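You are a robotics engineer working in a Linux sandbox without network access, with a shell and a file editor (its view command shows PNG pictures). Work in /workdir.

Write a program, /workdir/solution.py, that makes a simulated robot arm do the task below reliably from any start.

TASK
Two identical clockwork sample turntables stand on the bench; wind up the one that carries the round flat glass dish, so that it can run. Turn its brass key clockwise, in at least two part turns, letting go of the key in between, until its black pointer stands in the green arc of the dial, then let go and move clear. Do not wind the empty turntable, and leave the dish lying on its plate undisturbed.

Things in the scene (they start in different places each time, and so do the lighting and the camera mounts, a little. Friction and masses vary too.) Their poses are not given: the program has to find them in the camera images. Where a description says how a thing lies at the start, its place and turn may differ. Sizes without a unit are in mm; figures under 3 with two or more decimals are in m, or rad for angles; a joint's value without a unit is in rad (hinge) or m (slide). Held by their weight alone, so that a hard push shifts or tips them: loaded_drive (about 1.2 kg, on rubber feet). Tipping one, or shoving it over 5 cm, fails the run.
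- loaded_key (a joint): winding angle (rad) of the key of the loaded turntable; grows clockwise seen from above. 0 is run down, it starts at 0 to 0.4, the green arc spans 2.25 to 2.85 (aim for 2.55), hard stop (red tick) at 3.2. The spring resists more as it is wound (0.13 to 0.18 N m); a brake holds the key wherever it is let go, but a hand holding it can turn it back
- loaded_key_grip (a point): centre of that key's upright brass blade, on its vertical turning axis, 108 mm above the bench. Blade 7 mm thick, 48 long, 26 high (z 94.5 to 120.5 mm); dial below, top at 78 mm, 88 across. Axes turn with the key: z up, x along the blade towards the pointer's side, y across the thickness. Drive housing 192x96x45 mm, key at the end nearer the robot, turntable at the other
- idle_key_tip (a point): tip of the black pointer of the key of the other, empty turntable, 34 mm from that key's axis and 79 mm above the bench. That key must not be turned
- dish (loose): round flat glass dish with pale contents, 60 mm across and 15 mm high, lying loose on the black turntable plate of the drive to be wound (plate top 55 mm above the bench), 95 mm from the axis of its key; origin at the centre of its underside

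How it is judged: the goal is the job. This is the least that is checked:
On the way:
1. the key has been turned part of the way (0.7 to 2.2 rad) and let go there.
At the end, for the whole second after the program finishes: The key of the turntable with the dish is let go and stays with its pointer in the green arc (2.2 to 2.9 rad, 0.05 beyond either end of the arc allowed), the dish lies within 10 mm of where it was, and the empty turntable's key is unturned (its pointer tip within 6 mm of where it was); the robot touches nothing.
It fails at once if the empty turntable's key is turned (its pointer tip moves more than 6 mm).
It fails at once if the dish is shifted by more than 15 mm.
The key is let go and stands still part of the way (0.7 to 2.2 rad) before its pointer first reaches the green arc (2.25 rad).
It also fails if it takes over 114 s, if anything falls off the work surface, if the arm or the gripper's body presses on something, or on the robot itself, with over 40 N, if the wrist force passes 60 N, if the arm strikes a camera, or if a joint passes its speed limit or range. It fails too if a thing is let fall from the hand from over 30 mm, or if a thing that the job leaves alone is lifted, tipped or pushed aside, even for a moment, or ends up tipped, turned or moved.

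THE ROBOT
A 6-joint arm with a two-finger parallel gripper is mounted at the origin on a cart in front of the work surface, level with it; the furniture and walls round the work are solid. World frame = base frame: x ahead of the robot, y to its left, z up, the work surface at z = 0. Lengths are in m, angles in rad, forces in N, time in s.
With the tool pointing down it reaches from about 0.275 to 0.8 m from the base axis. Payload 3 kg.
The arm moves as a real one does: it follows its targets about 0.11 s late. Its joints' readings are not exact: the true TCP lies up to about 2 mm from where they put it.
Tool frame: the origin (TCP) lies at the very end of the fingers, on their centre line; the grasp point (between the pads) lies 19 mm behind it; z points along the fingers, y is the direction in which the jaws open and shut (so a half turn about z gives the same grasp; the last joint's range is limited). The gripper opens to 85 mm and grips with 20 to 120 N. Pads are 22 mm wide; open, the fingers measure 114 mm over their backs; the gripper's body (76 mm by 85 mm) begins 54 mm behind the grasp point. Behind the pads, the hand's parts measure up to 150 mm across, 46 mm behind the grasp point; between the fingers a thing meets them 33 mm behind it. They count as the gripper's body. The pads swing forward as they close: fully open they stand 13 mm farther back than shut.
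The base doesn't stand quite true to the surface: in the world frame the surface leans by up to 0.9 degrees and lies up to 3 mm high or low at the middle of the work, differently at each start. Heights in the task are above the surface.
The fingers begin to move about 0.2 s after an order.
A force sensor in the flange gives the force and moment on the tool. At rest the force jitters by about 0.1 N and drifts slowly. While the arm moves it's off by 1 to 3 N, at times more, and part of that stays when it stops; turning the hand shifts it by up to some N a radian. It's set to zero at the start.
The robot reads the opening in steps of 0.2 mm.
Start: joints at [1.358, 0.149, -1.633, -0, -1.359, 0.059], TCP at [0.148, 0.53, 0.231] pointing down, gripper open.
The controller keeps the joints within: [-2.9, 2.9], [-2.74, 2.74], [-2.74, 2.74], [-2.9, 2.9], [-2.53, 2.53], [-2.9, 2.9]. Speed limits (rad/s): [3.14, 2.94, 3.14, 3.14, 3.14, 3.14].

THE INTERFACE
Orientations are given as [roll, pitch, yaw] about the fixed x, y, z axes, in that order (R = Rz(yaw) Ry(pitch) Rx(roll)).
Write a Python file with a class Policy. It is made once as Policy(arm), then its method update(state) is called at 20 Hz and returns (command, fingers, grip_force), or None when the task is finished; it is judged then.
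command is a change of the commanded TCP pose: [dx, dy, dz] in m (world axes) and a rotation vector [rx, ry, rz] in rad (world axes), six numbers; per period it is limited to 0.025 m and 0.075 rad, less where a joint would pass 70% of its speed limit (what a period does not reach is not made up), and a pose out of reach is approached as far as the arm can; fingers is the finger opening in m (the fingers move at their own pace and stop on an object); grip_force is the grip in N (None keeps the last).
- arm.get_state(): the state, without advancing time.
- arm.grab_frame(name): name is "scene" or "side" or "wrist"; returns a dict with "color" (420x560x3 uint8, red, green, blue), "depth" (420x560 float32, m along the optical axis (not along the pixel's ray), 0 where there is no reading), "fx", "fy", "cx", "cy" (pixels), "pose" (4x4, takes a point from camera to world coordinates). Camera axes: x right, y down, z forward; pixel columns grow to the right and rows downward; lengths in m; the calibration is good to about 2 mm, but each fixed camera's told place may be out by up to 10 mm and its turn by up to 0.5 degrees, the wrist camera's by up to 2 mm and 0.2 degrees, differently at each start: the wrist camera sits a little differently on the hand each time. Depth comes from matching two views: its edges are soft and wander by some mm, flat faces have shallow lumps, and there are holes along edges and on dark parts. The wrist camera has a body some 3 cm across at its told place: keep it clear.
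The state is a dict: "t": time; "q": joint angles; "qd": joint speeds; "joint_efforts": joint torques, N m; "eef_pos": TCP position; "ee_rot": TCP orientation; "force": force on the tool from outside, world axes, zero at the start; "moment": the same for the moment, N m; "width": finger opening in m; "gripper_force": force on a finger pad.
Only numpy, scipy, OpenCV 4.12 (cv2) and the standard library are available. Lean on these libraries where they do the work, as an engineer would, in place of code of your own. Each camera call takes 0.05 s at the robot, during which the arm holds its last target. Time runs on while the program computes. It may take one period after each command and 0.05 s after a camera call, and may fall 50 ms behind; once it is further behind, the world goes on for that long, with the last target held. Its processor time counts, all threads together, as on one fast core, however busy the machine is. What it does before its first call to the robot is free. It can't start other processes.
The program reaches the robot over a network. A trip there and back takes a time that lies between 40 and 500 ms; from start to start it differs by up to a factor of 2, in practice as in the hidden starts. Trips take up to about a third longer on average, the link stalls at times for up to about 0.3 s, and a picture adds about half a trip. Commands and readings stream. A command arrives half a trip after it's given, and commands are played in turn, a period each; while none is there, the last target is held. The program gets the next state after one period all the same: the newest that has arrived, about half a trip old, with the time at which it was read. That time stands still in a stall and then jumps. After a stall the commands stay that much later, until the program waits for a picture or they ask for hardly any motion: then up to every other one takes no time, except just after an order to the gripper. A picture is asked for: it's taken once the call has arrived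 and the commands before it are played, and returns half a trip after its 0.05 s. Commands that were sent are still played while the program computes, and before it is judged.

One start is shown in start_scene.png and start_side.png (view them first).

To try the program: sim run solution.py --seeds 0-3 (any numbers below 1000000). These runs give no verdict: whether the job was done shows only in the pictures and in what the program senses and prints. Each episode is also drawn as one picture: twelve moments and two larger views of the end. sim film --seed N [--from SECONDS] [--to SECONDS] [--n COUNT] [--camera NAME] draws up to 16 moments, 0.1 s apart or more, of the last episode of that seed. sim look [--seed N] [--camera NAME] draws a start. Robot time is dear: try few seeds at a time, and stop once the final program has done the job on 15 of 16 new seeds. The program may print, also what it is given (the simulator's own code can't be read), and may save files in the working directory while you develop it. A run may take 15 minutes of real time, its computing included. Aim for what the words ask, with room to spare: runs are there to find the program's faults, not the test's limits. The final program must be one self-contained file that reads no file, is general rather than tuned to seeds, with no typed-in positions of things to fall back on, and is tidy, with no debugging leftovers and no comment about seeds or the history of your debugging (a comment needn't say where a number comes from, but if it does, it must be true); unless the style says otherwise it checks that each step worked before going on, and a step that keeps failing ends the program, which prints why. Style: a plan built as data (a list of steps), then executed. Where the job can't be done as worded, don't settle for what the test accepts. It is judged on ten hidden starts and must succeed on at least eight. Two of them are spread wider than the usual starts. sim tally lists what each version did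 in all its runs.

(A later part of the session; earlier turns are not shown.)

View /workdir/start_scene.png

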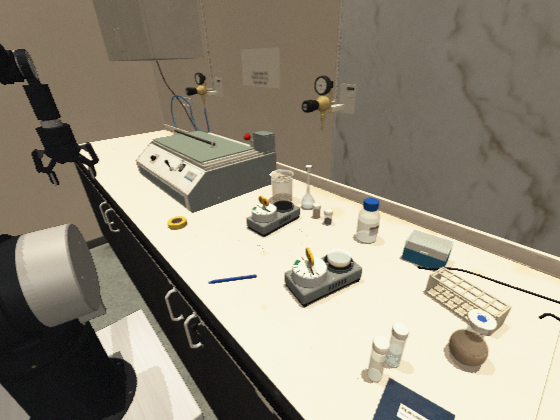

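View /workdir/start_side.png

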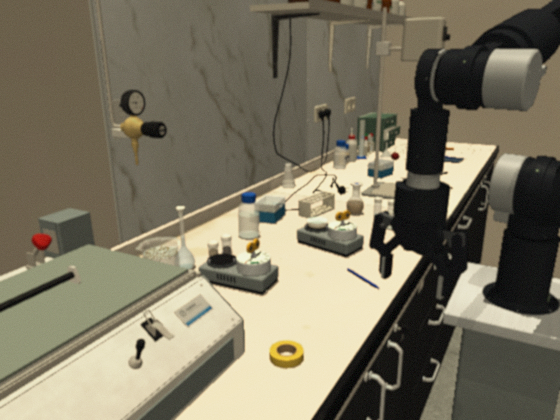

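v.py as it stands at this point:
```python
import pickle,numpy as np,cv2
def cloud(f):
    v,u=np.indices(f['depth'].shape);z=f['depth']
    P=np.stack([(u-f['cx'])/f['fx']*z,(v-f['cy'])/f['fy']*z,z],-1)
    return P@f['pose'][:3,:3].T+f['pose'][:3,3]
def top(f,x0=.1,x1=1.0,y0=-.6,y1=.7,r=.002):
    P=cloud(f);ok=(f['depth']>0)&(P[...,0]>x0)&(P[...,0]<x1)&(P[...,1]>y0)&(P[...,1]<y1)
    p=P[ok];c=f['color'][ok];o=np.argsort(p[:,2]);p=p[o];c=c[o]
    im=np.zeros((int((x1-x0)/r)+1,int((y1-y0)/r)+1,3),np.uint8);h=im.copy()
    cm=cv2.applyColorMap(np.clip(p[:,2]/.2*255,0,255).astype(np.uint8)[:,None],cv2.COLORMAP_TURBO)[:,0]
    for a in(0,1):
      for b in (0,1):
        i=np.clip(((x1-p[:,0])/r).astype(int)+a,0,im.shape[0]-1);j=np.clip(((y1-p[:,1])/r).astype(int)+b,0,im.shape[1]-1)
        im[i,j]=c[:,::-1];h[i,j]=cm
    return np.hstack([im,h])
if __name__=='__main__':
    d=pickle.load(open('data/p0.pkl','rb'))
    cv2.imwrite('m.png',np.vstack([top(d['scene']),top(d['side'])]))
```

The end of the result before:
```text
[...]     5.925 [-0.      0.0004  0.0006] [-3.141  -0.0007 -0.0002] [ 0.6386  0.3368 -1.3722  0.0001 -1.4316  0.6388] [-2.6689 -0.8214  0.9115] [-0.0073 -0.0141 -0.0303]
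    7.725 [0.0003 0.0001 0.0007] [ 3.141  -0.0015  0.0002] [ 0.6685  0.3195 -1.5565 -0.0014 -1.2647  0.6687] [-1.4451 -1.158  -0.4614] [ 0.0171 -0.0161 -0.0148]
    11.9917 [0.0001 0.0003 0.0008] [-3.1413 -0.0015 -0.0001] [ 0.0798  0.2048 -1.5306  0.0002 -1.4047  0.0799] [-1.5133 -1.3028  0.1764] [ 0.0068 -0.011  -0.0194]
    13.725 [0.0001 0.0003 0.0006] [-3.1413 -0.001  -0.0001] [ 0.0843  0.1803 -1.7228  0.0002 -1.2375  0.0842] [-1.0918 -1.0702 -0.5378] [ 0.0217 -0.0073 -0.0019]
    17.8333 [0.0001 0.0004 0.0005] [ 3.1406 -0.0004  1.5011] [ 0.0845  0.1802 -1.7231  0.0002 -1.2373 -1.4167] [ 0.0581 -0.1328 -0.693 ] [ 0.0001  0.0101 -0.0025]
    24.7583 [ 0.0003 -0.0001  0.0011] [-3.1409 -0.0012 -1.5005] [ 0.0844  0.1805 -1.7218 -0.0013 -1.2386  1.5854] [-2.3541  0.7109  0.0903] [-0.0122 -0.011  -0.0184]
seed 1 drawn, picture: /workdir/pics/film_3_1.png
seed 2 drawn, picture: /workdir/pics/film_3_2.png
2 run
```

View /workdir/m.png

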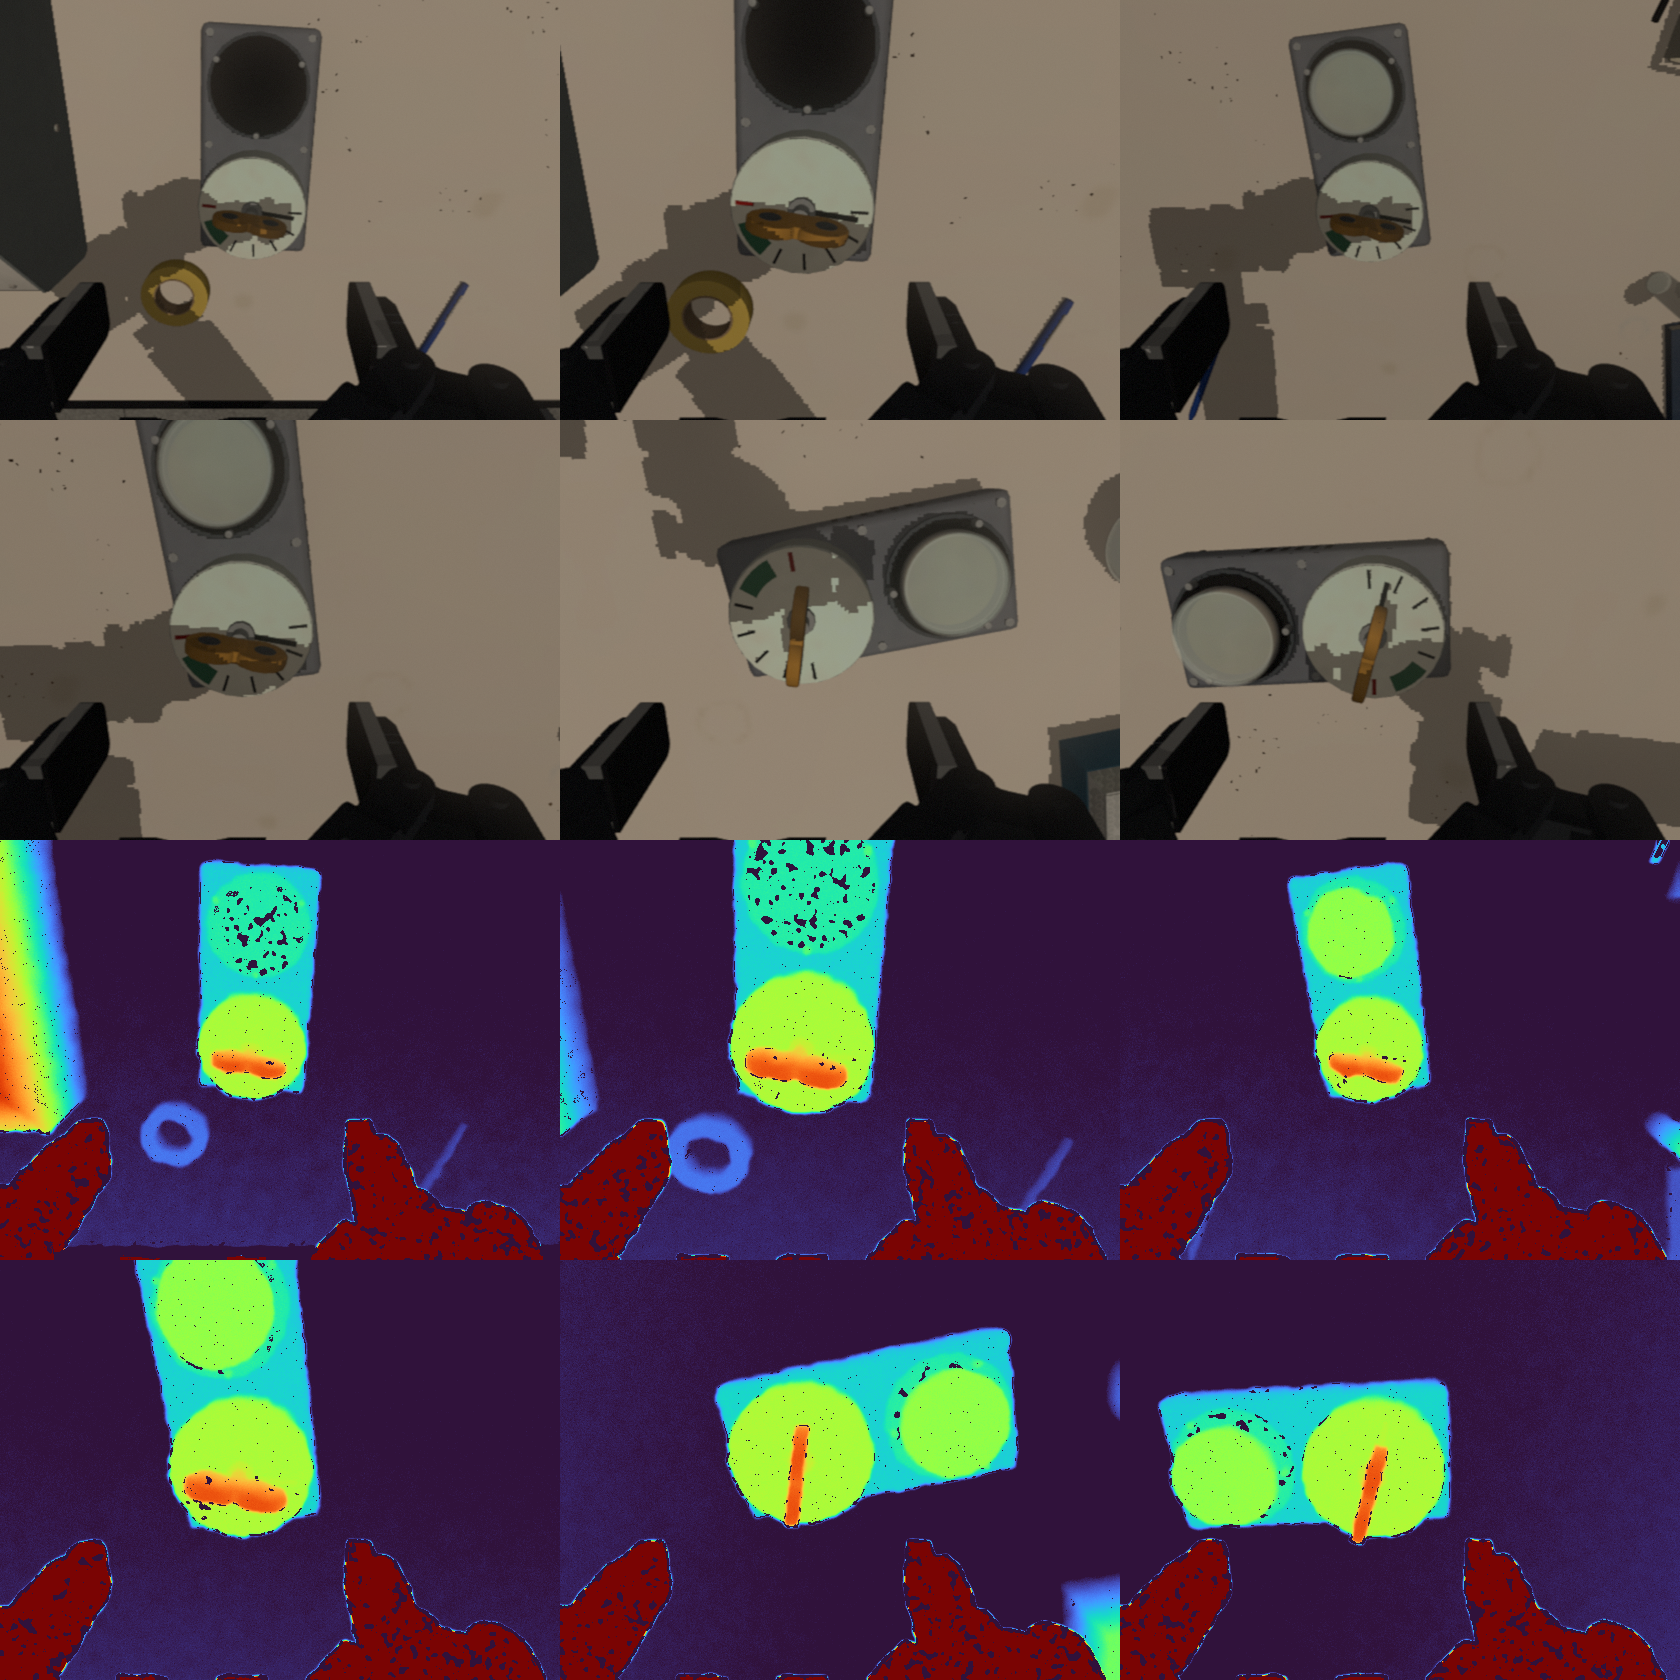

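```bash
cd /workdir; cat > a.py <<'E'
import pickle,cv2,numpy as np
from v import *
from scipy.optimize import least_squares
np.set_printoptions(precision=4,suppress=True)
def rect(f,c,z,half=.05,res=.00025):
    g=np.arange(-half,half,res);X,Y=np.meshgrid(-g,-g,indexing='ij')
    P=np.stack([c[0]+X,c[1]+Y,z+0*X],-1);Q=(P-f['pose'][:3,3])@f['pose'][:3,:3]
    return cv2.remap(f['color'],(Q[...,0]/Q[...,2]*f['fx']+f['cx']).astype('f4'),(Q[...,1]/Q[...,2]*f['fy']+f['cy']).astype('f4'),cv2.INTER_LINEAR)
out=[]
for n in (1,2):
  d=pickle.load(open(f'data/p{n}.pkl','rb'))
  for k in d:
    if k[0]!='w':continue
    f=d[k];P=cloud(f);h=cv2.cvtColor(f['color'],cv2.COLOR_RGB2HSV);ok=f['depth']>0
    m=ok&(P[...,2]>.1)&(P[...,2]<.13)&(h[...,1]>130)&(h[...,0]<30)&(h[...,0]>5)
    c=np.median(P[m],0);r=np.hypot(*(P[...,:2]-c[:2]).transpose(2,0,1))
    zd=np.median(P[...,2][ok&(r<.04)&(r>.028)])
    b=P[ok&(r<.035)&(P[...,2]>zd+.025)&(P[...,2]<zd+.05)]
    rc=cv2.minAreaRect((b[:,:2]*1000).astype('f4'))
    u,s,vt=np.linalg.svd(b[:,:2]-b[:,:2].mean(0),full_matrices=False)
    dm=(ok&(r<.055)&(P[...,2]>zd-.004)&(P[...,2]<.14)).astype('u1')
    dm=cv2.morphologyEx(dm,cv2.MORPH_CLOSE,np.ones((3,3)))
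    cn=max(cv2.findContours(dm,cv2.RETR_EXTERNAL,cv2.CHAIN_APPROX_NONE)[0],key=len)[:,0]
    ray=np.c_[(cn[:,0]-f['cx'])/f['fx'],(cn[:,1]-f['cy'])/f['fy'],np.ones(len(cn))]@f['pose'][:3,:3].T
    e=f['pose'][:3,3]+ray*((zd-f['pose'][2,3])/ray[:,2:])
    x=least_squares(lambda x:np.hypot(*(e[:,:2]-x[:2]).T)-x[2],[c[0],c[1],.044],loss='cauchy',f_scale=.0005).x
    print(n,k,'dial',x,round(zd,4),'blade',b.mean(0),np.array(rc[0]),np.array(rc[1]),round(np.arctan(vt[0,1]/vt[0,0])%np.pi,3),np.percentile(b[:,2],98).round(4))
    im=np.clip(rect(f,x,zd)*1.5,0,255).astype('u1');cv2.circle(im,(200,200),176,(255,0,0),1);cv2.circle(im,(200,200),2,(255,0,0),1)
    out.append(im[...,::-1])
cv2.imwrite('m.png',np.vstack([np.hstack(out[i:i+4]) for i in (0,4,8)]))
E
python3 a.py
```

View /workdir/m.png

```text
1 w00 dial [0.5313 0.3472 0.042 ] 0.077 blade [0.5321 0.3482 0.1148] [527.3033 348.1888] [54.874  16.3359] 1.401 0.1226
1 w01 dial [0.5318 0.3466 0.0416] 0.079 blade [0.5326 0.3469 0.1161] [527.9718 347.7911] [54.5994 15.9493] 1.374 0.1228
1 w10 dial [ 0.5879 -0.0375  0.042 ] 0.0771 blade [ 0.5882 -0.0373  0.1146] [582.666  -36.1605] [55.1148 17.6755] 1.38 0.1228
1 w11 dial [ 660.3581 -161.9035  679.3368] 0.0862 blade [ 0.5886 -0.0378  0.1182] [585.3214 -37.659 ] [52.1446 12.786 ] 1.368 0.1229
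1 w12 dial [ 0.5867 -0.0381  0.042 ] 0.0776 blade [ 0.5881 -0.0356  0.1174] [586.3796 -40.2884] [56.0043  7.5872] 1.369 0.1231
1 w13 dial [ 0.5879 -0.039   0.042 ] 0.0777 blade [ 0.5879 -0.0423  0.1177] [588.8193 -36.9449] [55.2445  9.0254] 1.38 0.123
2 w00 dial [0.4803 0.3377 0.042 ] 0.0787 blade [0.4803 0.3374 0.1165] [475.233  337.6038] [54.5503 16.5215] 1.3 0.1243
2 w01 dial [0.4807 0.3374 0.0418] 0.0793 blade [0.4808 0.3374 0.1165] [475.3073 337.4449] [54.6067 16.8   ] 1.297 0.1241
2 w10 dial [0.5334 0.0097 0.0419] 0.0752 blade [0.5329 0.0088 0.1129] [527.8354   9.9902] [55.1909 17.9782] 1.26 0.1205
2 w11 dial [0.5332 0.0095 0.0421] 0.0752 blade [0.5333 0.009  0.1125] [527.6545   9.6501] [55.393  17.9749] 1.256 0.1206
2 w12 dial [ 0.7631 -0.0724  0.2478] 0.0937 blade [0.535  0.0114 0.1197] [534.0441   9.4855] [40.1979  5.8264] 1.28 0.1212
2 w13 dial [0.532  0.0103 0.0418] 0.0759 blade [0.5314 0.0079 0.1151] [531.638   13.4546] [56.8606 10.1525] 1.256 0.1208
```

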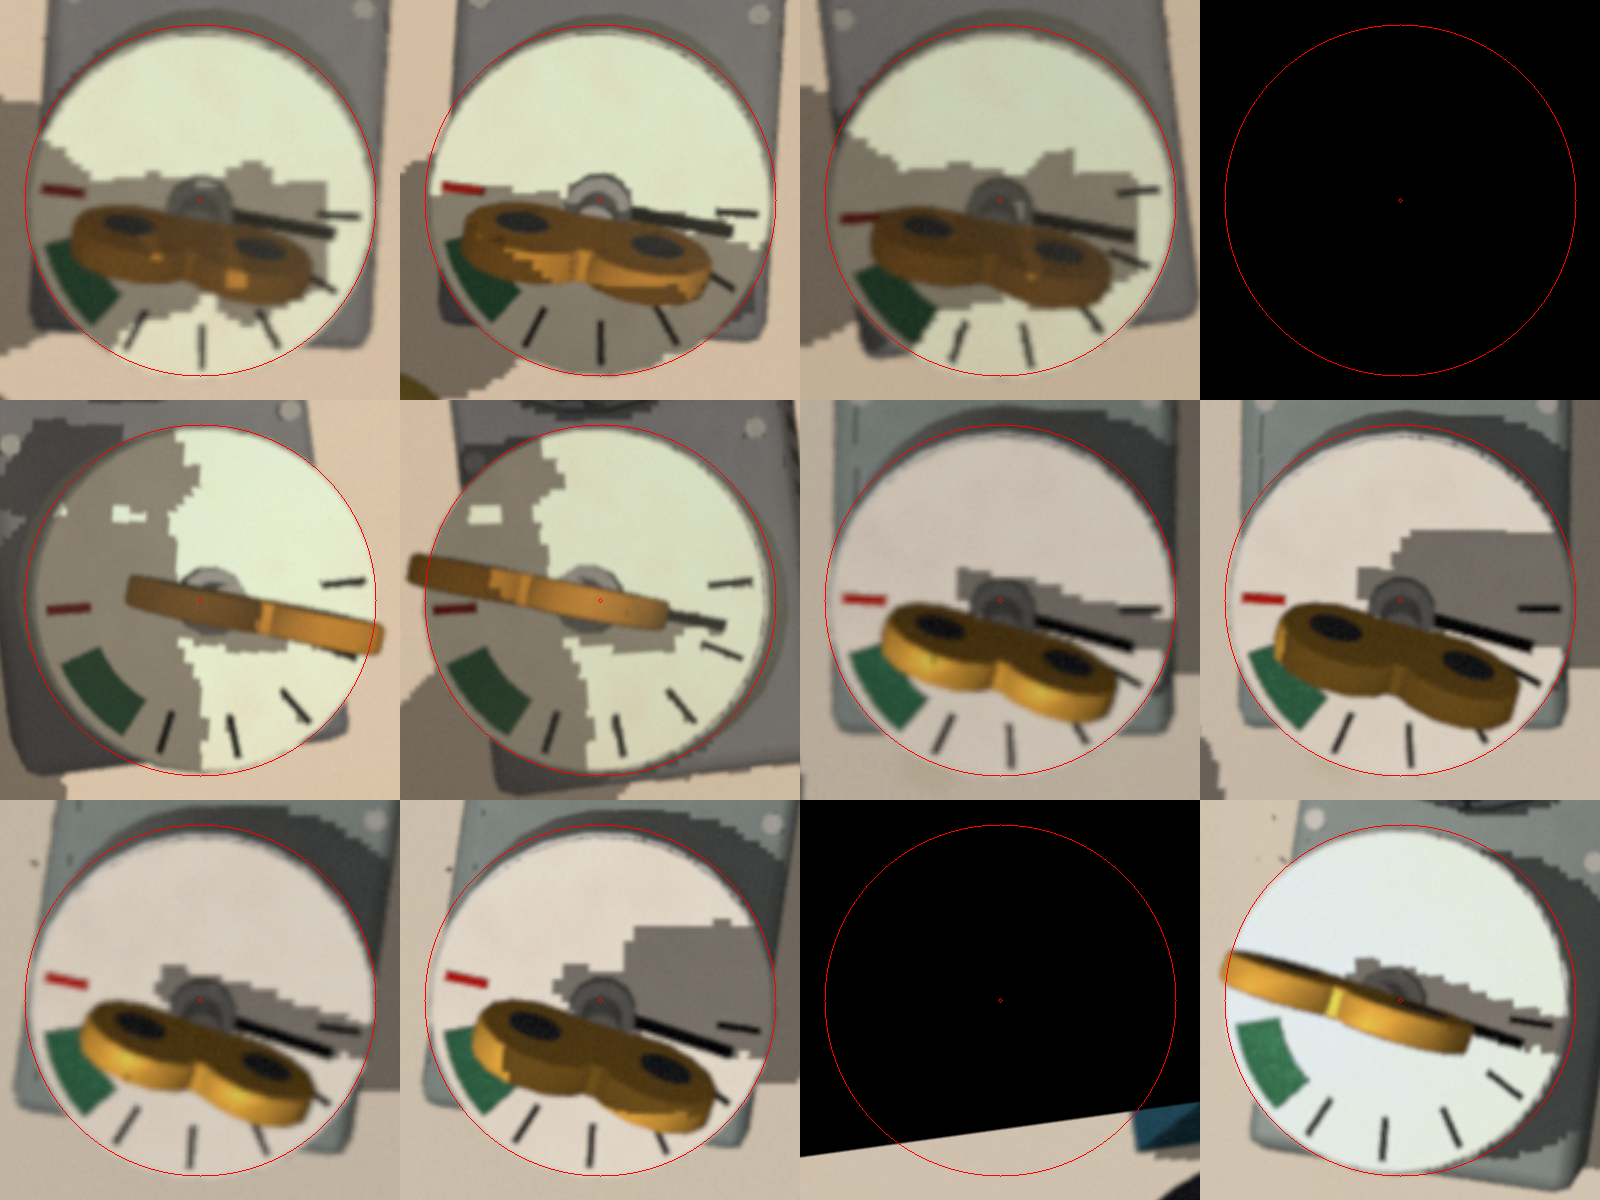

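```bash
cd /workdir; cat > solution.py <<'E'
"""Wind the clockwork turntable that carries the dish into the green arc of its dial.

The fixed cameras propose places of brass keys. The wrist camera then tells which
drive carries the dish and measures its key. The key is wound in two part turns;
after each the hand lets go, rises and reads the dial.

Directions are angles about the world's z axis (anticlockwise from above), while
the winding angle grows clockwise. Lengths are in m, angles in rad.
"""
from dataclasses import dataclass
from functools import partial

import cv2
import numpy as np
from scipy.cluster.hierarchy import fclusterdata
from scipy.optimize import least_squares
from scipy.spatial.transform import Rotation

# The drive. Heights are above the bench.
DIAL_HEIGHT = 0.078
DIAL_FACE_RADIUS = 0.042
BLADE_HEIGHT = 0.108
PLATE_HEIGHT = 0.055
PLATE_DISTANCE = 0.095          # from the key's axis
PLATE_WINDING = -np.pi / 2      # the plate's direction on the dial's scale
GREEN_MIDDLE = 2.55
GREEN_SPAN = 0.6
START_WINDING = 0.2
PART_WINDING = 1.4

# The hand. Heights are those of the TCP.
PERIOD = 0.05
TRAVEL_HEIGHT = 0.26            # above the bench
LOOK_RISE = 0.10                # above the dial
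GRIP_RISE = 0.019               # above the dial: pads on the blade, clear of its stem
SIGHTING_SWING = 1.3            # hand turned this far either way to sight the axis
OPEN = 0.085
NARROW = 0.030
GRIP_FORCE = 40.0
BLADE_WIDTHS = (0.004, 0.011)   # openings that mean the blade is held flat
FORCE_LIMIT = 25.0              # N of change during a move near the key
TWIST_LIMIT = 0.7               # N m of change during such a move
FAST = (0.30, 1.3)              # peak m/s and rad/s
GENTLE = (0.08, 0.6)
TIME_LIMIT = 100.0              # leaves time to let go and move clear


class StepFailed(Exception):
    """A step did not have the result it should have."""


def require(condition, reason):
    if not condition:
        raise StepFailed(reason)


def wrap(angle, period=2 * np.pi):
    return (angle + period / 2) % period - period / 2


def heading(angle):
    return np.array([np.cos(angle), np.sin(angle), 0.0])


def bearing(point):
    return np.arctan2(point[1], point[0])


# ---------------------------------------------------------------- perception

class View:
    """A camera frame with a world point for each pixel (NaN without a depth reading)."""

    def __init__(self, frame):
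        self.color = frame["color"]
        self.eye = frame["pose"][:3, 3]
        v, u = np.indices(frame["depth"].shape)
        rays = np.dstack([(u - frame["cx"]) / frame["fx"],
                          (v - frame["cy"]) / frame["fy"], np.ones(u.shape)])
        self.rays = rays @ frame["pose"][:3, :3].T
        depth = np.where(frame["depth"] > 0, frame["depth"], np.nan)
        self.points = self.eye + self.rays * depth[..., None]
        self.z = self.points[..., 2]

    def hsv(self):
        return cv2.split(cv2.cvtColor(self.color, cv2.COLOR_RGB2HSV))

    def distance_from(self, point):
        """Each pixel's horizontal distance from a point."""
        return np.hypot(self.points[..., 0] - point[0], self.points[..., 1] - point[1])

    def on_level(self, pixels, z):
        """Where the rays of some pixels meet the level z."""
        rays = self.rays[pixels]
        return self.eye + rays * ((z - self.eye[2]) / rays[:, 2:])


@dataclass
class Reading:
    """One drive as the wrist camera sees it."""
    centre: np.ndarray      # of the dial's face
    up: np.ndarray          # the bench's normal
    blade: float            # direction of the blade, up to a half turn
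    green: float            # direction of the middle of the green arc
    green_whole: bool       # both ends of the arc were in sight


def find_brass_keys(views):
    """Places within reach with brass at the blade's height, the best supported first."""
    found = []
    for view in views:
        hue, saturation, value = view.hsv()
        reach = view.distance_from((0, 0))
        found.append(view.points[(hue > 10) & (hue < 32) & (saturation > 140) & (value > 40)
                                 & (abs(view.z - BLADE_HEIGHT) < 0.03)
                                 & (reach > 0.3) & (reach < 0.82)])
    points = np.vstack(found)
    require(len(points) > 10, "the fixed cameras show no brass key")
    points = points[::1 + len(points) // 1500]
    labels = fclusterdata(points[:, :2], 0.02, "distance")
    groups = sorted((points[labels == k] for k in set(labels)), key=len, reverse=True)
    return [np.median(group, axis=0) for group in groups[:4] if len(group) >= 6]


def fit_bench(view, near):
    """The bench's height at a place, and its normal."""
    points = view.points[(abs(view.z) < 0.015) & (view.distance_from(near) < 0.25)][::40]
    require(len(points) > 200, "the bench is not in view")
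    terms = np.c_[points[:, :2] - near[:2], np.ones(len(points))]
    a, b, height = least_squares(lambda k: terms @ k - points[:, 2], np.zeros(3),
                                 loss="soft_l1", f_scale=0.001).x
    return height, np.array([-a, -b, 1.0]) / np.linalg.norm([a, b, 1.0])


def fit_dial(view, near, bench):
    """The centre of the dial's face, from a circle fitted to its rim."""
    around = view.distance_from(near) < 0.075
    face = around & (abs(view.z - bench - DIAL_HEIGHT) < 0.005)
    require(face.sum() > 2000, "no dial in view")
    level = np.median(view.z[face])
    raised = around & (view.z > level - 0.004) & (view.z < level + 0.05)
    raised = cv2.morphologyEx(raised.astype(np.uint8), cv2.MORPH_CLOSE, np.ones((3, 3)))
    outlines, _ = cv2.findContours(raised, cv2.RETR_EXTERNAL, cv2.CHAIN_APPROX_NONE)
    u, v = max(outlines, key=cv2.contourArea)[:, 0].T
    rim = view.on_level((v, u), level)[:, :2]
    fit = least_squares(lambda c: np.hypot(*(rim - c).T) - DIAL_FACE_RADIUS,
                        rim.mean(axis=0), loss="cauchy", f_scale=0.0007)
    require(np.mean(abs(fit.fun) < 0.0015) > 0.6, "the dial's rim is not round")
    return np.r_[fit.x, level]


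def fit_blade(view, centre):
    """The blade's direction, up to a half turn."""
    rise = view.z - centre[2]
    points = view.points[(view.distance_from(centre) < 0.032) & (rise > 0.03) & (rise < 0.05)]
    require(len(points) > 100, "no blade above the dial")
    spreads, axes = np.linalg.eigh(np.cov(points[:, :2].T))
    require(spreads[1] > 6 * spreads[0], "the blade's direction is unclear")
    return bearing(axes[:, 1])


def fit_green_arc(view, centre):
    """The direction of the green arc's middle, and whether all its span was seen."""
    hue, saturation, value = view.hsv()
    green = (hue > 48) & (hue < 95) & (saturation > 70) & (value > 12)
    offsets = view.on_level(green, centre[2]) - centre
    offsets = offsets[abs(np.linalg.norm(offsets, axis=1) - 0.035) < 0.005]
    require(len(offsets) > 30, "no green arc on the dial")
    rough = bearing(np.median(offsets, axis=0))
    angles = wrap(bearing(offsets.T) - rough)
    low, high = np.percentile(angles[abs(angles) < GREEN_SPAN], [1, 99])
    return rough + (low + high) / 2, abs(high - low - GREEN_SPAN) < 0.08


def read_drive(view, near):
    bench, up = fit_bench(view, near)
    centre = fit_dial(view, near, bench)
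    return Reading(centre, up, fit_blade(view, centre), *fit_green_arc(view, centre))


def carries_dish(view, reading):
    """Whether something pale stands proud of the drive's black plate."""
    plate = reading.centre + PLATE_DISTANCE * heading(reading.green + GREEN_MIDDLE - PLATE_WINDING)
    on_plate = view.distance_from(plate) < 0.018
    require(on_plate.sum() > 100, "the plate is not in view")
    on_dial = (view.distance_from(reading.centre) < DIAL_FACE_RADIUS)
    value = view.hsv()[2]
    pale = np.median(value[on_plate]) > 0.45 * np.median(value[on_dial])
    height = np.median(view.z[on_plate]) - reading.centre[2] + DIAL_HEIGHT
    return pale and height > PLATE_HEIGHT + 0.005


# ---------------------------------------------------------------- motion

class Hand:
    """Arm and gripper motions, as generators that yield one command each period."""

    def __init__(self, arm):
        self.arm = arm
        self.state = arm.get_state()
        self.opening = OPEN
        self.lean = Rotation.identity()     # from the world's z to the bench's normal

    @property
    def position(self):
        return np.asarray(self.state["eef_pos"])

    @property
    def rotation(self):
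        return Rotation.from_euler("xyz", self.state["ee_rot"])

    @property
    def yaw(self):
        """The direction of the tool's x axis, within a half turn of straight outwards."""
        outwards = bearing(self.position)
        return outwards + wrap(self.state["ee_rot"][2] - outwards)

    def look(self, camera):
        return View(self.arm.grab_frame(camera))

    def wait_until(self, done, timeout, check=lambda: None):
        """Hold still until done() is true of four readings running; returns whether it was."""
        start, last, streak = self.state["t"], self.state["t"], 0
        while streak < 4 and self.state["t"] < start + timeout:
            yield np.zeros(6)
            check()
            if self.state["t"] > last:
                last = self.state["t"]
                streak = streak + 1 if done() else 0
        return streak >= 4

    def move(self, position, yaw, speed=FAST, guarded=False):
        """Go from rest to a pose that points down at the bench, and come to rest there."""
        rotation = self.lean * Rotation.from_euler("xyz", [np.pi, 0, yaw])
        force, moment = np.array(self.state["force"]), np.array(self.state["moment"])

        def check_load():
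            if guarded:
                require(np.linalg.norm(self.state["force"] - force) < FORCE_LIMIT
                        and abs(self.state["moment"][2] - moment[2]) < TWIST_LIMIT,
                        "the hand met too much resistance")

        def arrived():
            return (np.linalg.norm(position - self.position) < 0.003
                    and (rotation * self.rotation.inv()).magnitude() < 0.02
                    and np.max(np.abs(self.state["qd"])) < 0.02)

        # The spin is kept apart from the tilt so that it never passes the last joint's limit.
        shift, spin = position - self.position, yaw - self.yaw
        axis = self.lean.apply([0, 0, 1])
        tilt = (Rotation.from_rotvec(-spin * axis) * rotation * self.rotation.inv()).as_rotvec()
        duration = max(0.4, 1.5 * np.linalg.norm(shift) / speed[0], 1.5 * abs(spin) / speed[1])
        phase = np.linspace(0, 1, int(duration / PERIOD) + 2)
        progress = phase ** 2 * (3 - 2 * phase)
        for done, share in zip(progress, np.diff(progress)):
            turn = spin * axis + Rotation.from_rotvec(done * spin * axis).apply(tilt)
            yield share * np.r_[shift, turn]
            check_load()
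        reached = yield from self.wait_until(arrived, 2.5, check_load)
        require(reached, "the arm did not reach its target")

    def set_fingers(self, opening, widths):
        """Order an opening and wait for the fingers to rest within a range of widths."""
        self.opening = opening
        previous = self.state["width"]

        def resting():
            nonlocal previous
            width = self.state["width"]
            still, previous = abs(width - previous) < 0.0003, width
            return still and widths[0] < width < widths[1]

        rested = yield from self.wait_until(resting, 3.5)
        require(rested, f"the fingers stopped at {1000 * self.state['width']:.1f} mm")


# ---------------------------------------------------------------- the job

class Winder:
    """The actions of the plan, and what they have learnt about the drive."""

    def __init__(self, hand):
        self.hand = hand
        self.places = []                # where keys may stand
        self.centre = None              # of the loaded drive's dial
        self.green = None               # direction of the middle of its green arc
        self.winding = START_WINDING
        self.camera_error = np.zeros(2)  # the wrist camera's, in axes that turn with the hand

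    def on_axis(self, rise):
        return self.centre + self.hand.lean.apply([0, 0, rise])

    def find_keys(self):
        yield from self.move_clear()
        places = find_brass_keys([self.hand.look("scene"), self.hand.look("side")])
        require(places, "the fixed cameras show no brass key")
        places[:2] = sorted(places[:2], key=lambda p: np.linalg.norm(p - self.hand.position))
        self.places = places

    def choose_drive(self):
        """Look down on each proposed key until one belongs to a drive with a dish."""
        findings = []
        for place in self.places:
            try:
                yaw = bearing(place) / 2
                yield from self.hand.move(np.r_[place[:2], TRAVEL_HEIGHT], yaw)
                view = self.hand.look("wrist")
                reading = read_drive(view, place)
                require(carries_dish(view, reading), "an empty plate")
            except StepFailed as finding:
                findings.append(str(finding))
                continue
            self.centre, self.green = reading.centre, reading.green
            return
        raise StepFailed("no drive with a dish: " + "; ".join(findings))

    def sight_axis(self):
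        """Find the key's axis from two sides: the camera's error turns with the hand."""
        readings, terms = [], []
        for swing in (-SIGHTING_SWING, SIGHTING_SWING):
            yaw = bearing(self.centre) + swing
            yield from self.hand.move(self.on_axis(LOOK_RISE), yaw)
            readings.append(read_drive(self.hand.look("wrist"), self.centre))
            terms.append(np.c_[np.eye(2), Rotation.from_euler("z", yaw).as_matrix()[:2, :2]])
        solution = np.linalg.solve(np.vstack(terms), np.hstack([r.centre[:2] for r in readings]))
        require(np.linalg.norm(solution[2:]) < 0.006, "the two sightings of the key disagree")
        require(any(r.green_whole for r in readings), "the green arc is partly hidden")
        self.centre = np.r_[solution[:2], np.mean([r.centre[2] for r in readings])]
        self.camera_error = solution[2:]
        self.hand.lean, _ = Rotation.align_vectors([sum(r.up for r in readings)], [[0, 0, 1]])
        for reading in readings:
            self.note_winding(reading)

    def note_winding(self, reading):
        """Of the two windings that the blade's direction allows, take the one expected."""
        if reading.green_whole:
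            self.green = reading.green
        measured = GREEN_MIDDLE + self.green - reading.blade
        self.winding += wrap(measured - self.winding, np.pi)

    def read_dial(self):
        yield from self.hand.move(self.on_axis(LOOK_RISE), self.hand.yaw, GENTLE)
        reading = read_drive(self.hand.look("wrist"), self.centre)
        error = Rotation.from_euler("z", self.hand.yaw).apply(np.r_[self.camera_error, 0])
        self.centre = reading.centre - error
        self.note_winding(reading)

    def grip_key(self, goal):
        """Take the blade so that the turn to the goal keeps the last joint near mid-range."""
        blade = self.green + GREEN_MIDDLE - self.winding
        ideal = bearing(self.centre) + (goal - self.winding) / 2
        yaw = ideal + wrap(blade - ideal, np.pi)
        self.hand.opening = NARROW
        yield from self.hand.move(self.on_axis(LOOK_RISE), yaw)
        yield from self.hand.move(self.on_axis(GRIP_RISE), yaw, GENTLE, guarded=True)
        yield from self.hand.set_fingers(0.0, BLADE_WIDTHS)

    def turn_key(self, goal):
        yaw = self.hand.yaw - (goal - self.winding)
        self.winding = (self.winding + goal) / 2    # the best guess should the turn break off
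        yield from self.hand.move(self.on_axis(GRIP_RISE), yaw, GENTLE, guarded=True)
        self.winding = goal

    def let_go(self):
        yield from self.hand.set_fingers(OPEN, (OPEN - 0.005, np.inf))

    def check_winding(self, goal, tolerance):
        print(f"the key is let go at {self.winding:.2f} rad")
        require(abs(self.winding - goal) < tolerance,
                f"the key stands at {self.winding:.2f} rad, not at {goal:.2f}")
        yield np.zeros(6)

    def move_clear(self):
        yield from self.hand.move(np.r_[self.hand.position[:2], TRAVEL_HEIGHT], self.hand.yaw)


@dataclass
class Step:
    name: str
    actions: list
    recovery: tuple = ()    # done before the actions on each further try
    tries: int = 3


def make_plan(job):
    def part_turn(name, goal, tolerance):
        return Step(name,
                    [partial(job.grip_key, goal), partial(job.turn_key, goal), job.let_go,
                     job.read_dial, partial(job.check_winding, goal, tolerance)],
                    recovery=(job.let_go, job.read_dial))

    return [
        Step("find the drive with the dish", [job.find_keys, job.choose_drive]),
        Step("measure its key", [job.sight_axis]),
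        part_turn("wind the key part of the way", PART_WINDING, 0.4),
        part_turn("wind the key into the green arc", GREEN_MIDDLE, 0.15),
        Step("move clear", [job.move_clear]),
    ]


class Policy:
    def __init__(self, arm):
        self.hand = Hand(arm)
        self.job = Winder(self.hand)
        self.commands = self.execute(make_plan(self.job))

    def update(self, state):
        self.hand.state = state
        command = next(self.commands, None)
        return None if command is None else (command, self.hand.opening, GRIP_FORCE)

    def execute(self, plan):
        for step in plan:
            if not (yield from self.attempt(step)):
                print(f"giving up: could not {step.name}")
                yield from self.attempt(Step("back off", [self.job.let_go, self.job.move_clear]))
                return
        print("done: the pointer stands in the green arc")

    def attempt(self, step):
        """Try a step until it works or its tries or the time run out; returns whether it worked."""
        actions = step.actions
        for _ in range(step.tries):
            try:
                for action in actions:
                    yield from action()
                return True
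            except StepFailed as reason:
                print(f"{step.name}: {reason}")
            if self.hand.state["t"] > TIME_LIMIT:
                print(f"{step.name}: no time for another try")
                break
            yield from self.hand.wait_until(lambda: False, 1.0)    # lets queued commands play out
            actions = [*step.recovery, *step.actions]
        return False
E
cat > a.py <<'E'
import pickle,sys,time,numpy as np
from solution import *
np.set_printoptions(precision=4,suppress=True)
for n in (1,2):
  d=pickle.load(open(f'data/p{n}.pkl','rb'))
  ks=sorted(find_brass_keys([View(d['scene']),View(d['side'])]),key=lambda k:-k[1]);print(ks)
  for k in d:
    if k[0]!='w':continue
    t=time.time();v=View(d[k]);r=read_drive(v,ks[int(k[1])]);t=time.time()-t
    pl=r.centre + PLATE_DISTANCE * heading(r.green + GREEN_MIDDLE - PLATE_WINDING);m=v.distance_from(pl)<.018
    print(k,r.centre,r.up,'%.3f %.3f'%(r.green,(GREEN_MIDDLE+r.green-r.blade)%np.pi),r.green_whole,carries_dish(v,r),np.median(v.z[m])-r.centre[2]+.078,np.median(v.hsv()[2][m]),round(t,2))
E
python3 a.py
```

```text
[array([0.532 , 0.3432, 0.1057]), array([ 0.5907, -0.0435,  0.1023])]
w00 [0.5313 0.3472 0.0769] [ 0.0172 -0.0023  0.9998] 2.143 0.156 True False 0.054323732954163886 27.0 0.03
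w01 [0.5313 0.3469 0.0771] [ 0.0175 -0.0022  0.9998] 2.132 0.164 True False 0.05441103637442746 20.0 0.03
w10 [ 0.5878 -0.0375  0.0769] [ 0.0158 -0.0032  0.9999] 2.330 0.362 False True 0.07299115796912257 110.0 0.03
w11 [ 0.5876 -0.038   0.077 ] [ 0.0158 -0.003   0.9999] 2.319 0.356 True True 0.0729012503909518 114.0 0.03
w12 [ 0.5867 -0.0382  0.0772] [ 0.0151 -0.0006  0.9999] 2.316 0.355 True True 0.07282070601026526 123.0 0.02
w13 [ 0.5879 -0.0389  0.0771] [ 0.013  -0.0039  0.9999] 2.247 0.275 True True 0.07294351665372865 117.0 0.02
[array([0.4906, 0.3458, 0.1025]), array([0.5449, 0.0147, 0.1006])]
w00 [0.4803 0.3377 0.0784] [ 0.0013 -0.0107  0.9999] 2.211 0.321 True True 0.07432609139531295 109.0 0.03
w01 [0.4804 0.3374 0.0784] [ 0.0016 -0.0103  0.9999] 2.200 0.310 True True 0.07426415174987792 117.0 0.02
w10 [0.5333 0.0097 0.075 ] [-0.     -0.0118  0.9999] 2.075 0.225 True False 0.05580871100347155 14.0 0.02
w11 [0.5332 0.0095 0.075 ] [ 0.0003 -0.0117  0.9999] 2.067 0.215 True False 0.0558512148264554 15.0 0.02
w12 [0.5349 0.0104 0.075 ] [-0.0021 -0.012   0.9999] 2.055 0.202 True False 0.05602144478241479 16.0 0.02
w13 [0.532  0.0106 0.0749] [ 0.0007 -0.014   0.9999] 2.002 0.154 True False 0.05571103572754786 16.0 0.02
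```

```bash
cd /workdir; python3 - <<'E'
s=open('solution.py').read()
s=s.replace('''        self.color = frame["color"]
''','''        self.frame = frame
        self.color = frame["color"]
''')
s=s.replace('''

@dataclass
class Reading:''','''
    def brightness_at(self, points):
        """The image's grey level at a grid of world points."""
        f = self.frame
        x, y, z = np.moveaxis((points - self.eye) @ f["pose"][:3, :3], -1, 0).astype(np.float32)
        grey = cv2.cvtColor(self.color, cv2.COLOR_RGB2GRAY).astype(np.float32)
        return cv2.remap(grey, np.float32(f["fx"] * x / z + f["cx"]),
                         np.float32(f["fy"] * y / z + f["cy"]), cv2.INTER_LINEAR)


@dataclass
class Reading:''')
a=s.index('    rim = view.on_level((v, u)');b=s.index('def fit_blade')
s=s[:a]+'''    rough = np.r_[fit_rim(view.on_level((v, u), level)), level]

    # Depth edges are soft, so the rim is taken again where the white face ends in the image.
    spokes = np.array([heading(a) for a in np.linspace(0, 2 * np.pi, 180, endpoint=False)])
    radii = DIAL_FACE_RADIUS + np.linspace(-0.004, 0.004, 33)
    grid = rough + spokes[:, None] * radii[None, :, None]
    slope = np.gradient(np.log1p(view.brightness_at(grid)), axis=1)
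    edge = grid[np.arange(len(grid)), slope.argmin(axis=1)]
    return np.r_[fit_rim(edge), level]


'''+s[b:]
s=s.replace('''def fit_dial(view''','''def fit_rim(points):
    """The centre of the dial-sized circle that passes through most of the points."""
    rim = points[:, :2]
    fit = least_squares(lambda c: np.hypot(*(rim - c).T) - DIAL_FACE_RADIUS,
                        rim.mean(axis=0), loss="cauchy", f_scale=0.0005)
    require(np.mean(abs(fit.fun) < 0.0015) > 0.5, "the dial's rim is not round")
    return fit.x


def fit_dial(view''')
open('solution.py','w').write(s)
E
cat >> a.py <<'E'
import solution
o=solution.fit_rim
def f(p):
    c=o(p);r=np.hypot(*(p[:,:2]-c).T);print('   ',c,np.median(r).round(4),np.mean(abs(r-.042)<.0015).round(2),np.mean(abs(r-.042)<.0005).round(2));return c
solution.fit_rim=f
for k in d:
    if k[0]=='w':read_drive(View(d[k]),ks[int(k[1])])
E
python3 a.py
```

```text
[array([0.532 , 0.3432, 0.1057]), array([ 0.5907, -0.0435,  0.1023])]
w00 [0.5319 0.347  0.0769] [ 0.0172 -0.0023  0.9998] 2.153 0.166 True False 0.05431989394570565 27.0 0.03
w01 [0.5321 0.3466 0.0771] [ 0.0175 -0.0022  0.9998] 2.147 0.179 True False 0.054401386859672024 20.0 0.03
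w10 [ 0.5882 -0.0379  0.0769] [ 0.0158 -0.0032  0.9999] 2.330 0.361 False True 0.07298785318045302 110.0 0.03
w11 [ 0.5884 -0.0381  0.077 ] [ 0.0158 -0.003   0.9999] 2.333 0.370 True True 0.07289759132803224 114.0 0.03
w12 [ 0.5874 -0.0393  0.0772] [ 0.0151 -0.0006  0.9999] 2.311 0.349 True True 0.07281819911391936 123.0 0.03
w13 [ 0.5879 -0.0392  0.0771] [ 0.013  -0.0039  0.9999] 2.240 0.267 True True 0.07292889873307673 117.0 0.02
[array([0.4906, 0.3458, 0.1025]), array([0.5449, 0.0147, 0.1006])]
w00 [0.4806 0.3375 0.0784] [ 0.0013 -0.0107  0.9999] 2.215 0.325 True True 0.07432761586945212 109.0 0.03
w01 [0.4807 0.3372 0.0784] [ 0.0016 -0.0103  0.9999] 2.204 0.314 True True 0.0742642575884571 117.0 0.03
w10 [0.5336 0.0092 0.075 ] [-0.     -0.0118  0.9999] 2.074 0.224 True False 0.05580214153112796 14.0 0.03
w11 [0.5335 0.0089 0.075 ] [ 0.0003 -0.0117  0.9999] 2.065 0.213 True False 0.05583665928682334 15.0 0.03
w12 [0.5348 0.0104 0.075 ] [-0.0021 -0.012   0.9999] 2.055 0.202 True False 0.0560231525068763 16.0 0.03
w13 [0.5314 0.0103 0.0749] [ 0.0007 -0.014   0.9999] 1.985 0.137 True False 0.05569655995054211 16.0 0.03
    [0.4803 0.3377] 0.0421 0.98 0.4
    [0.4806 0.3375] 0.043 0.57 0.37
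    [0.4805 0.3374] 0.0421 0.98 0.57
    [0.4807 0.3372] 0.0426 0.62 0.42
    [0.5333 0.0097] 0.042 0.99 0.59
    [0.5336 0.0092] 0.043 0.56 0.29
    [0.5332 0.0095] 0.0421 1.0 0.71
    [0.5335 0.0089] 0.0426 0.6 0.45
    [0.5349 0.0104] 0.0423 0.94 0.57
    [0.5348 0.0104] 0.0427 0.66 0.37
    [0.532  0.0105] 0.0422 0.96 0.58
    [0.5314 0.0103] 0.0428 0.62 0.34
```

```bash
cd /workdir; cat > b.py <<'E'
import pickle,sys,time,numpy as np
from solution import *
def rect(f,c,z,half=.05,res=.0002):
    g=np.arange(-half,half,res);X,Y=np.meshgrid(-g,-g,indexing='ij')
    P=np.stack([c[0]+X,c[1]+Y,z+0*X],-1);Q=(P-f['pose'][:3,3])@f['pose'][:3,:3]
    return cv2.remap(f['color'],(Q[...,0]/Q[...,2]*f['fx']+f['cx']).astype('f4'),(Q[...,1]/Q[...,2]*f['fy']+f['cy']).astype('f4'),cv2.INTER_LINEAR)
def draw(f,r):
    im=np.clip(rect(f,r.centre,r.centre[2])*1.4,0,255).astype('u1')
    px=lambda a,q:(int(250-np.sin(a)*q*5),int(250-np.cos(a)*q*5))
    cv2.circle(im,(250,250),210,(255,0,0),1)
    for w in (0,.5,1,1.5,2,2.25,2.85,3.2): cv2.line(im,px(r.green+2.55-w,25),px(r.green+2.55-w,48),(0,0,255),1)
    cv2.line(im,px(r.blade,45),px(r.blade,-45),(255,0,255),1)
    return im[...,::-1]
if __name__=='__main__':
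  out=[]
  for n in (1,2):
    d=pickle.load(open(f'data/p{n}.pkl','rb'))
    ks=sorted(find_brass_keys([View(d['scene']),View(d['side'])]),key=lambda k:-k[1])
    out.append(np.hstack([draw(d[k],read_drive(View(d[k]),ks[1])) for k in ('w11','w12','w13')]))
  cv2.imwrite('m.png',np.vstack(out))
E
python3 b.py
```

View /workdir/m.png

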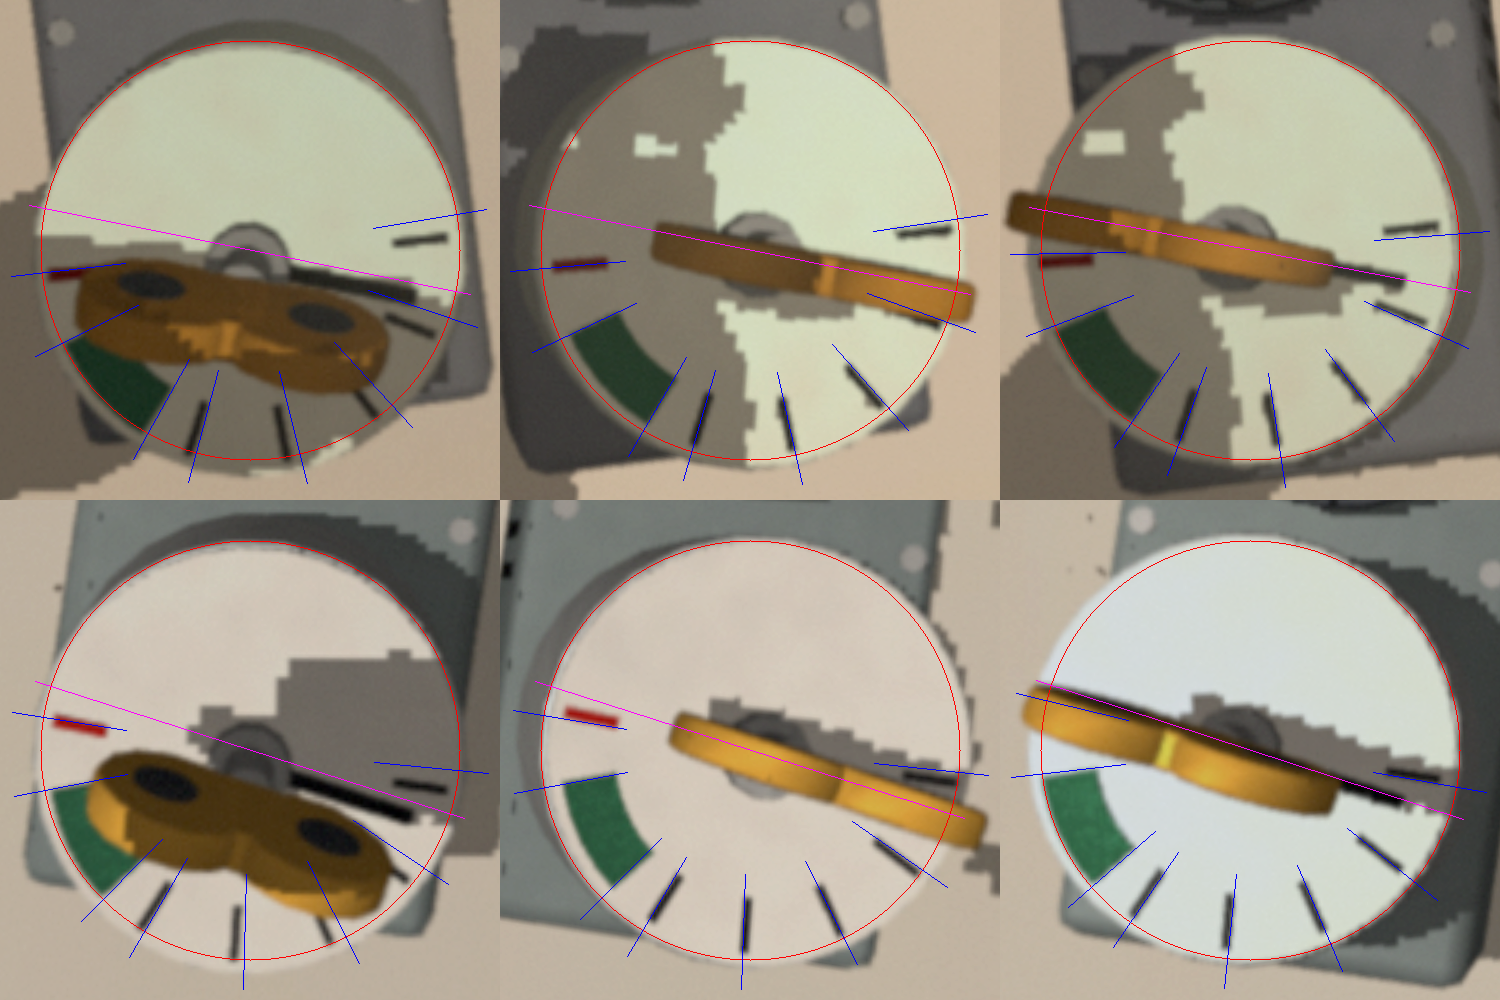

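```bash
cd /workdir; python3 - <<'E'
s=open('solution.py').read()
s=s.replace("DIAL_FACE_RADIUS = 0.042\n","DIAL_RADIUS = 0.044\nDEPTH_EDGE_LOSS = 0.002         # how much smaller the dial looks in depth\n")
s=s.replace("def fit_rim(points):","def fit_rim(points, radius):").replace("the dial-sized circle that","the circle of a given radius that")
s=s.replace(".T) - DIAL_FACE_RADIUS",".T) - radius").replace("level)), level]","level), DIAL_RADIUS - DEPTH_EDGE_LOSS), level]").replace("fit_rim(edge)","fit_rim(edge, DIAL_RADIUS)").replace("DIAL_FACE_RADIUS","DIAL_RADIUS")
s=s.replace("slope.argmin(axis=1)","abs(slope).argmax(axis=1)")
open('solution.py','w').write(s)
E
sed -i 's/def f(p):/def f(p,R):/; s/c=o(p);/c=o(p,R);/; s/r-.042/r-R/g' a.py; python3 a.py; python3 b.py
```

View /workdir/m.png

```text
[array([0.532 , 0.3432, 0.1057]), array([ 0.5907, -0.0435,  0.1023])]
w00 [0.5303 0.3466 0.0769] [ 0.0172 -0.0023  0.9998] 2.112 0.125 True False 0.054371383089627176 27.0 0.03
w01 [0.5306 0.3456 0.0771] [ 0.0175 -0.0022  0.9998] 2.101 0.133 True False 0.05440343928640437 20.0 0.03
w10 [ 0.5867 -0.0387  0.0769] [ 0.0158 -0.0032  0.9999] 2.287 0.318 False True 0.07299828941147508 110.0 0.03
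w11 [ 0.5868 -0.0393  0.077 ] [ 0.0158 -0.003   0.9999] 2.283 0.320 True True 0.07288040071168911 114.0 0.03
w12 [ 0.5861 -0.0383  0.0772] [ 0.0151 -0.0006  0.9999] 2.303 0.342 True True 0.072832491171401 123.0 0.02
w13 [ 0.5876 -0.0372  0.0771] [ 0.013  -0.0039  0.9999] 2.268 0.295 True True 0.07299354134489498 118.0 0.03
[array([0.4906, 0.3458, 0.1025]), array([0.5449, 0.0147, 0.1006])]
w00 [0.4788 0.3375 0.0784] [ 0.0013 -0.0107  0.9999] 2.175 0.285 True True 0.07425178274480519 109.0 0.03
w01 [0.4792 0.3362 0.0784] [ 0.0016 -0.0103  0.9999] 2.154 0.264 True True 0.07422033385526502 117.0 0.03
w10 [0.5316 0.0093 0.075 ] [-0.     -0.0118  0.9999] 2.030 0.180 True False 0.05571672268236412 14.0 0.03
w11 [0.532  0.0078 0.075 ] [ 0.0003 -0.0117  0.9999] 2.020 0.168 True False 0.05574285042945286 15.0 0.03
w12 [0.5336 0.0089 0.075 ] [-0.0021 -0.012   0.9999] 2.005 0.152 True False 0.05593735952745156 16.0 0.03
w13 [0.5309 0.0121 0.0749] [ 0.0007 -0.014   0.9999] 1.993 0.145 True False 0.05571722636051708 16.0 0.03
    [0.4803 0.3377] 0.0421 0.98 0.4
    [0.4788 0.3375] 0.0432 0.76 0.32
    [0.4805 0.3374] 0.0421 0.98 0.57
    [0.4792 0.3362] 0.0431 0.59 0.33
    [0.5333 0.0097] 0.042 0.99 0.59
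    [0.5316 0.0093] 0.0433 0.78 0.37
    [0.5332 0.0095] 0.0421 1.0 0.71
    [0.532  0.0078] 0.043 0.58 0.32
    [0.5349 0.0104] 0.0423 0.94 0.57
    [0.5336 0.0089] 0.0433 0.66 0.37
    [0.532  0.0105] 0.0422 0.96 0.58
    [0.5309 0.0121] 0.0432 0.69 0.38
```

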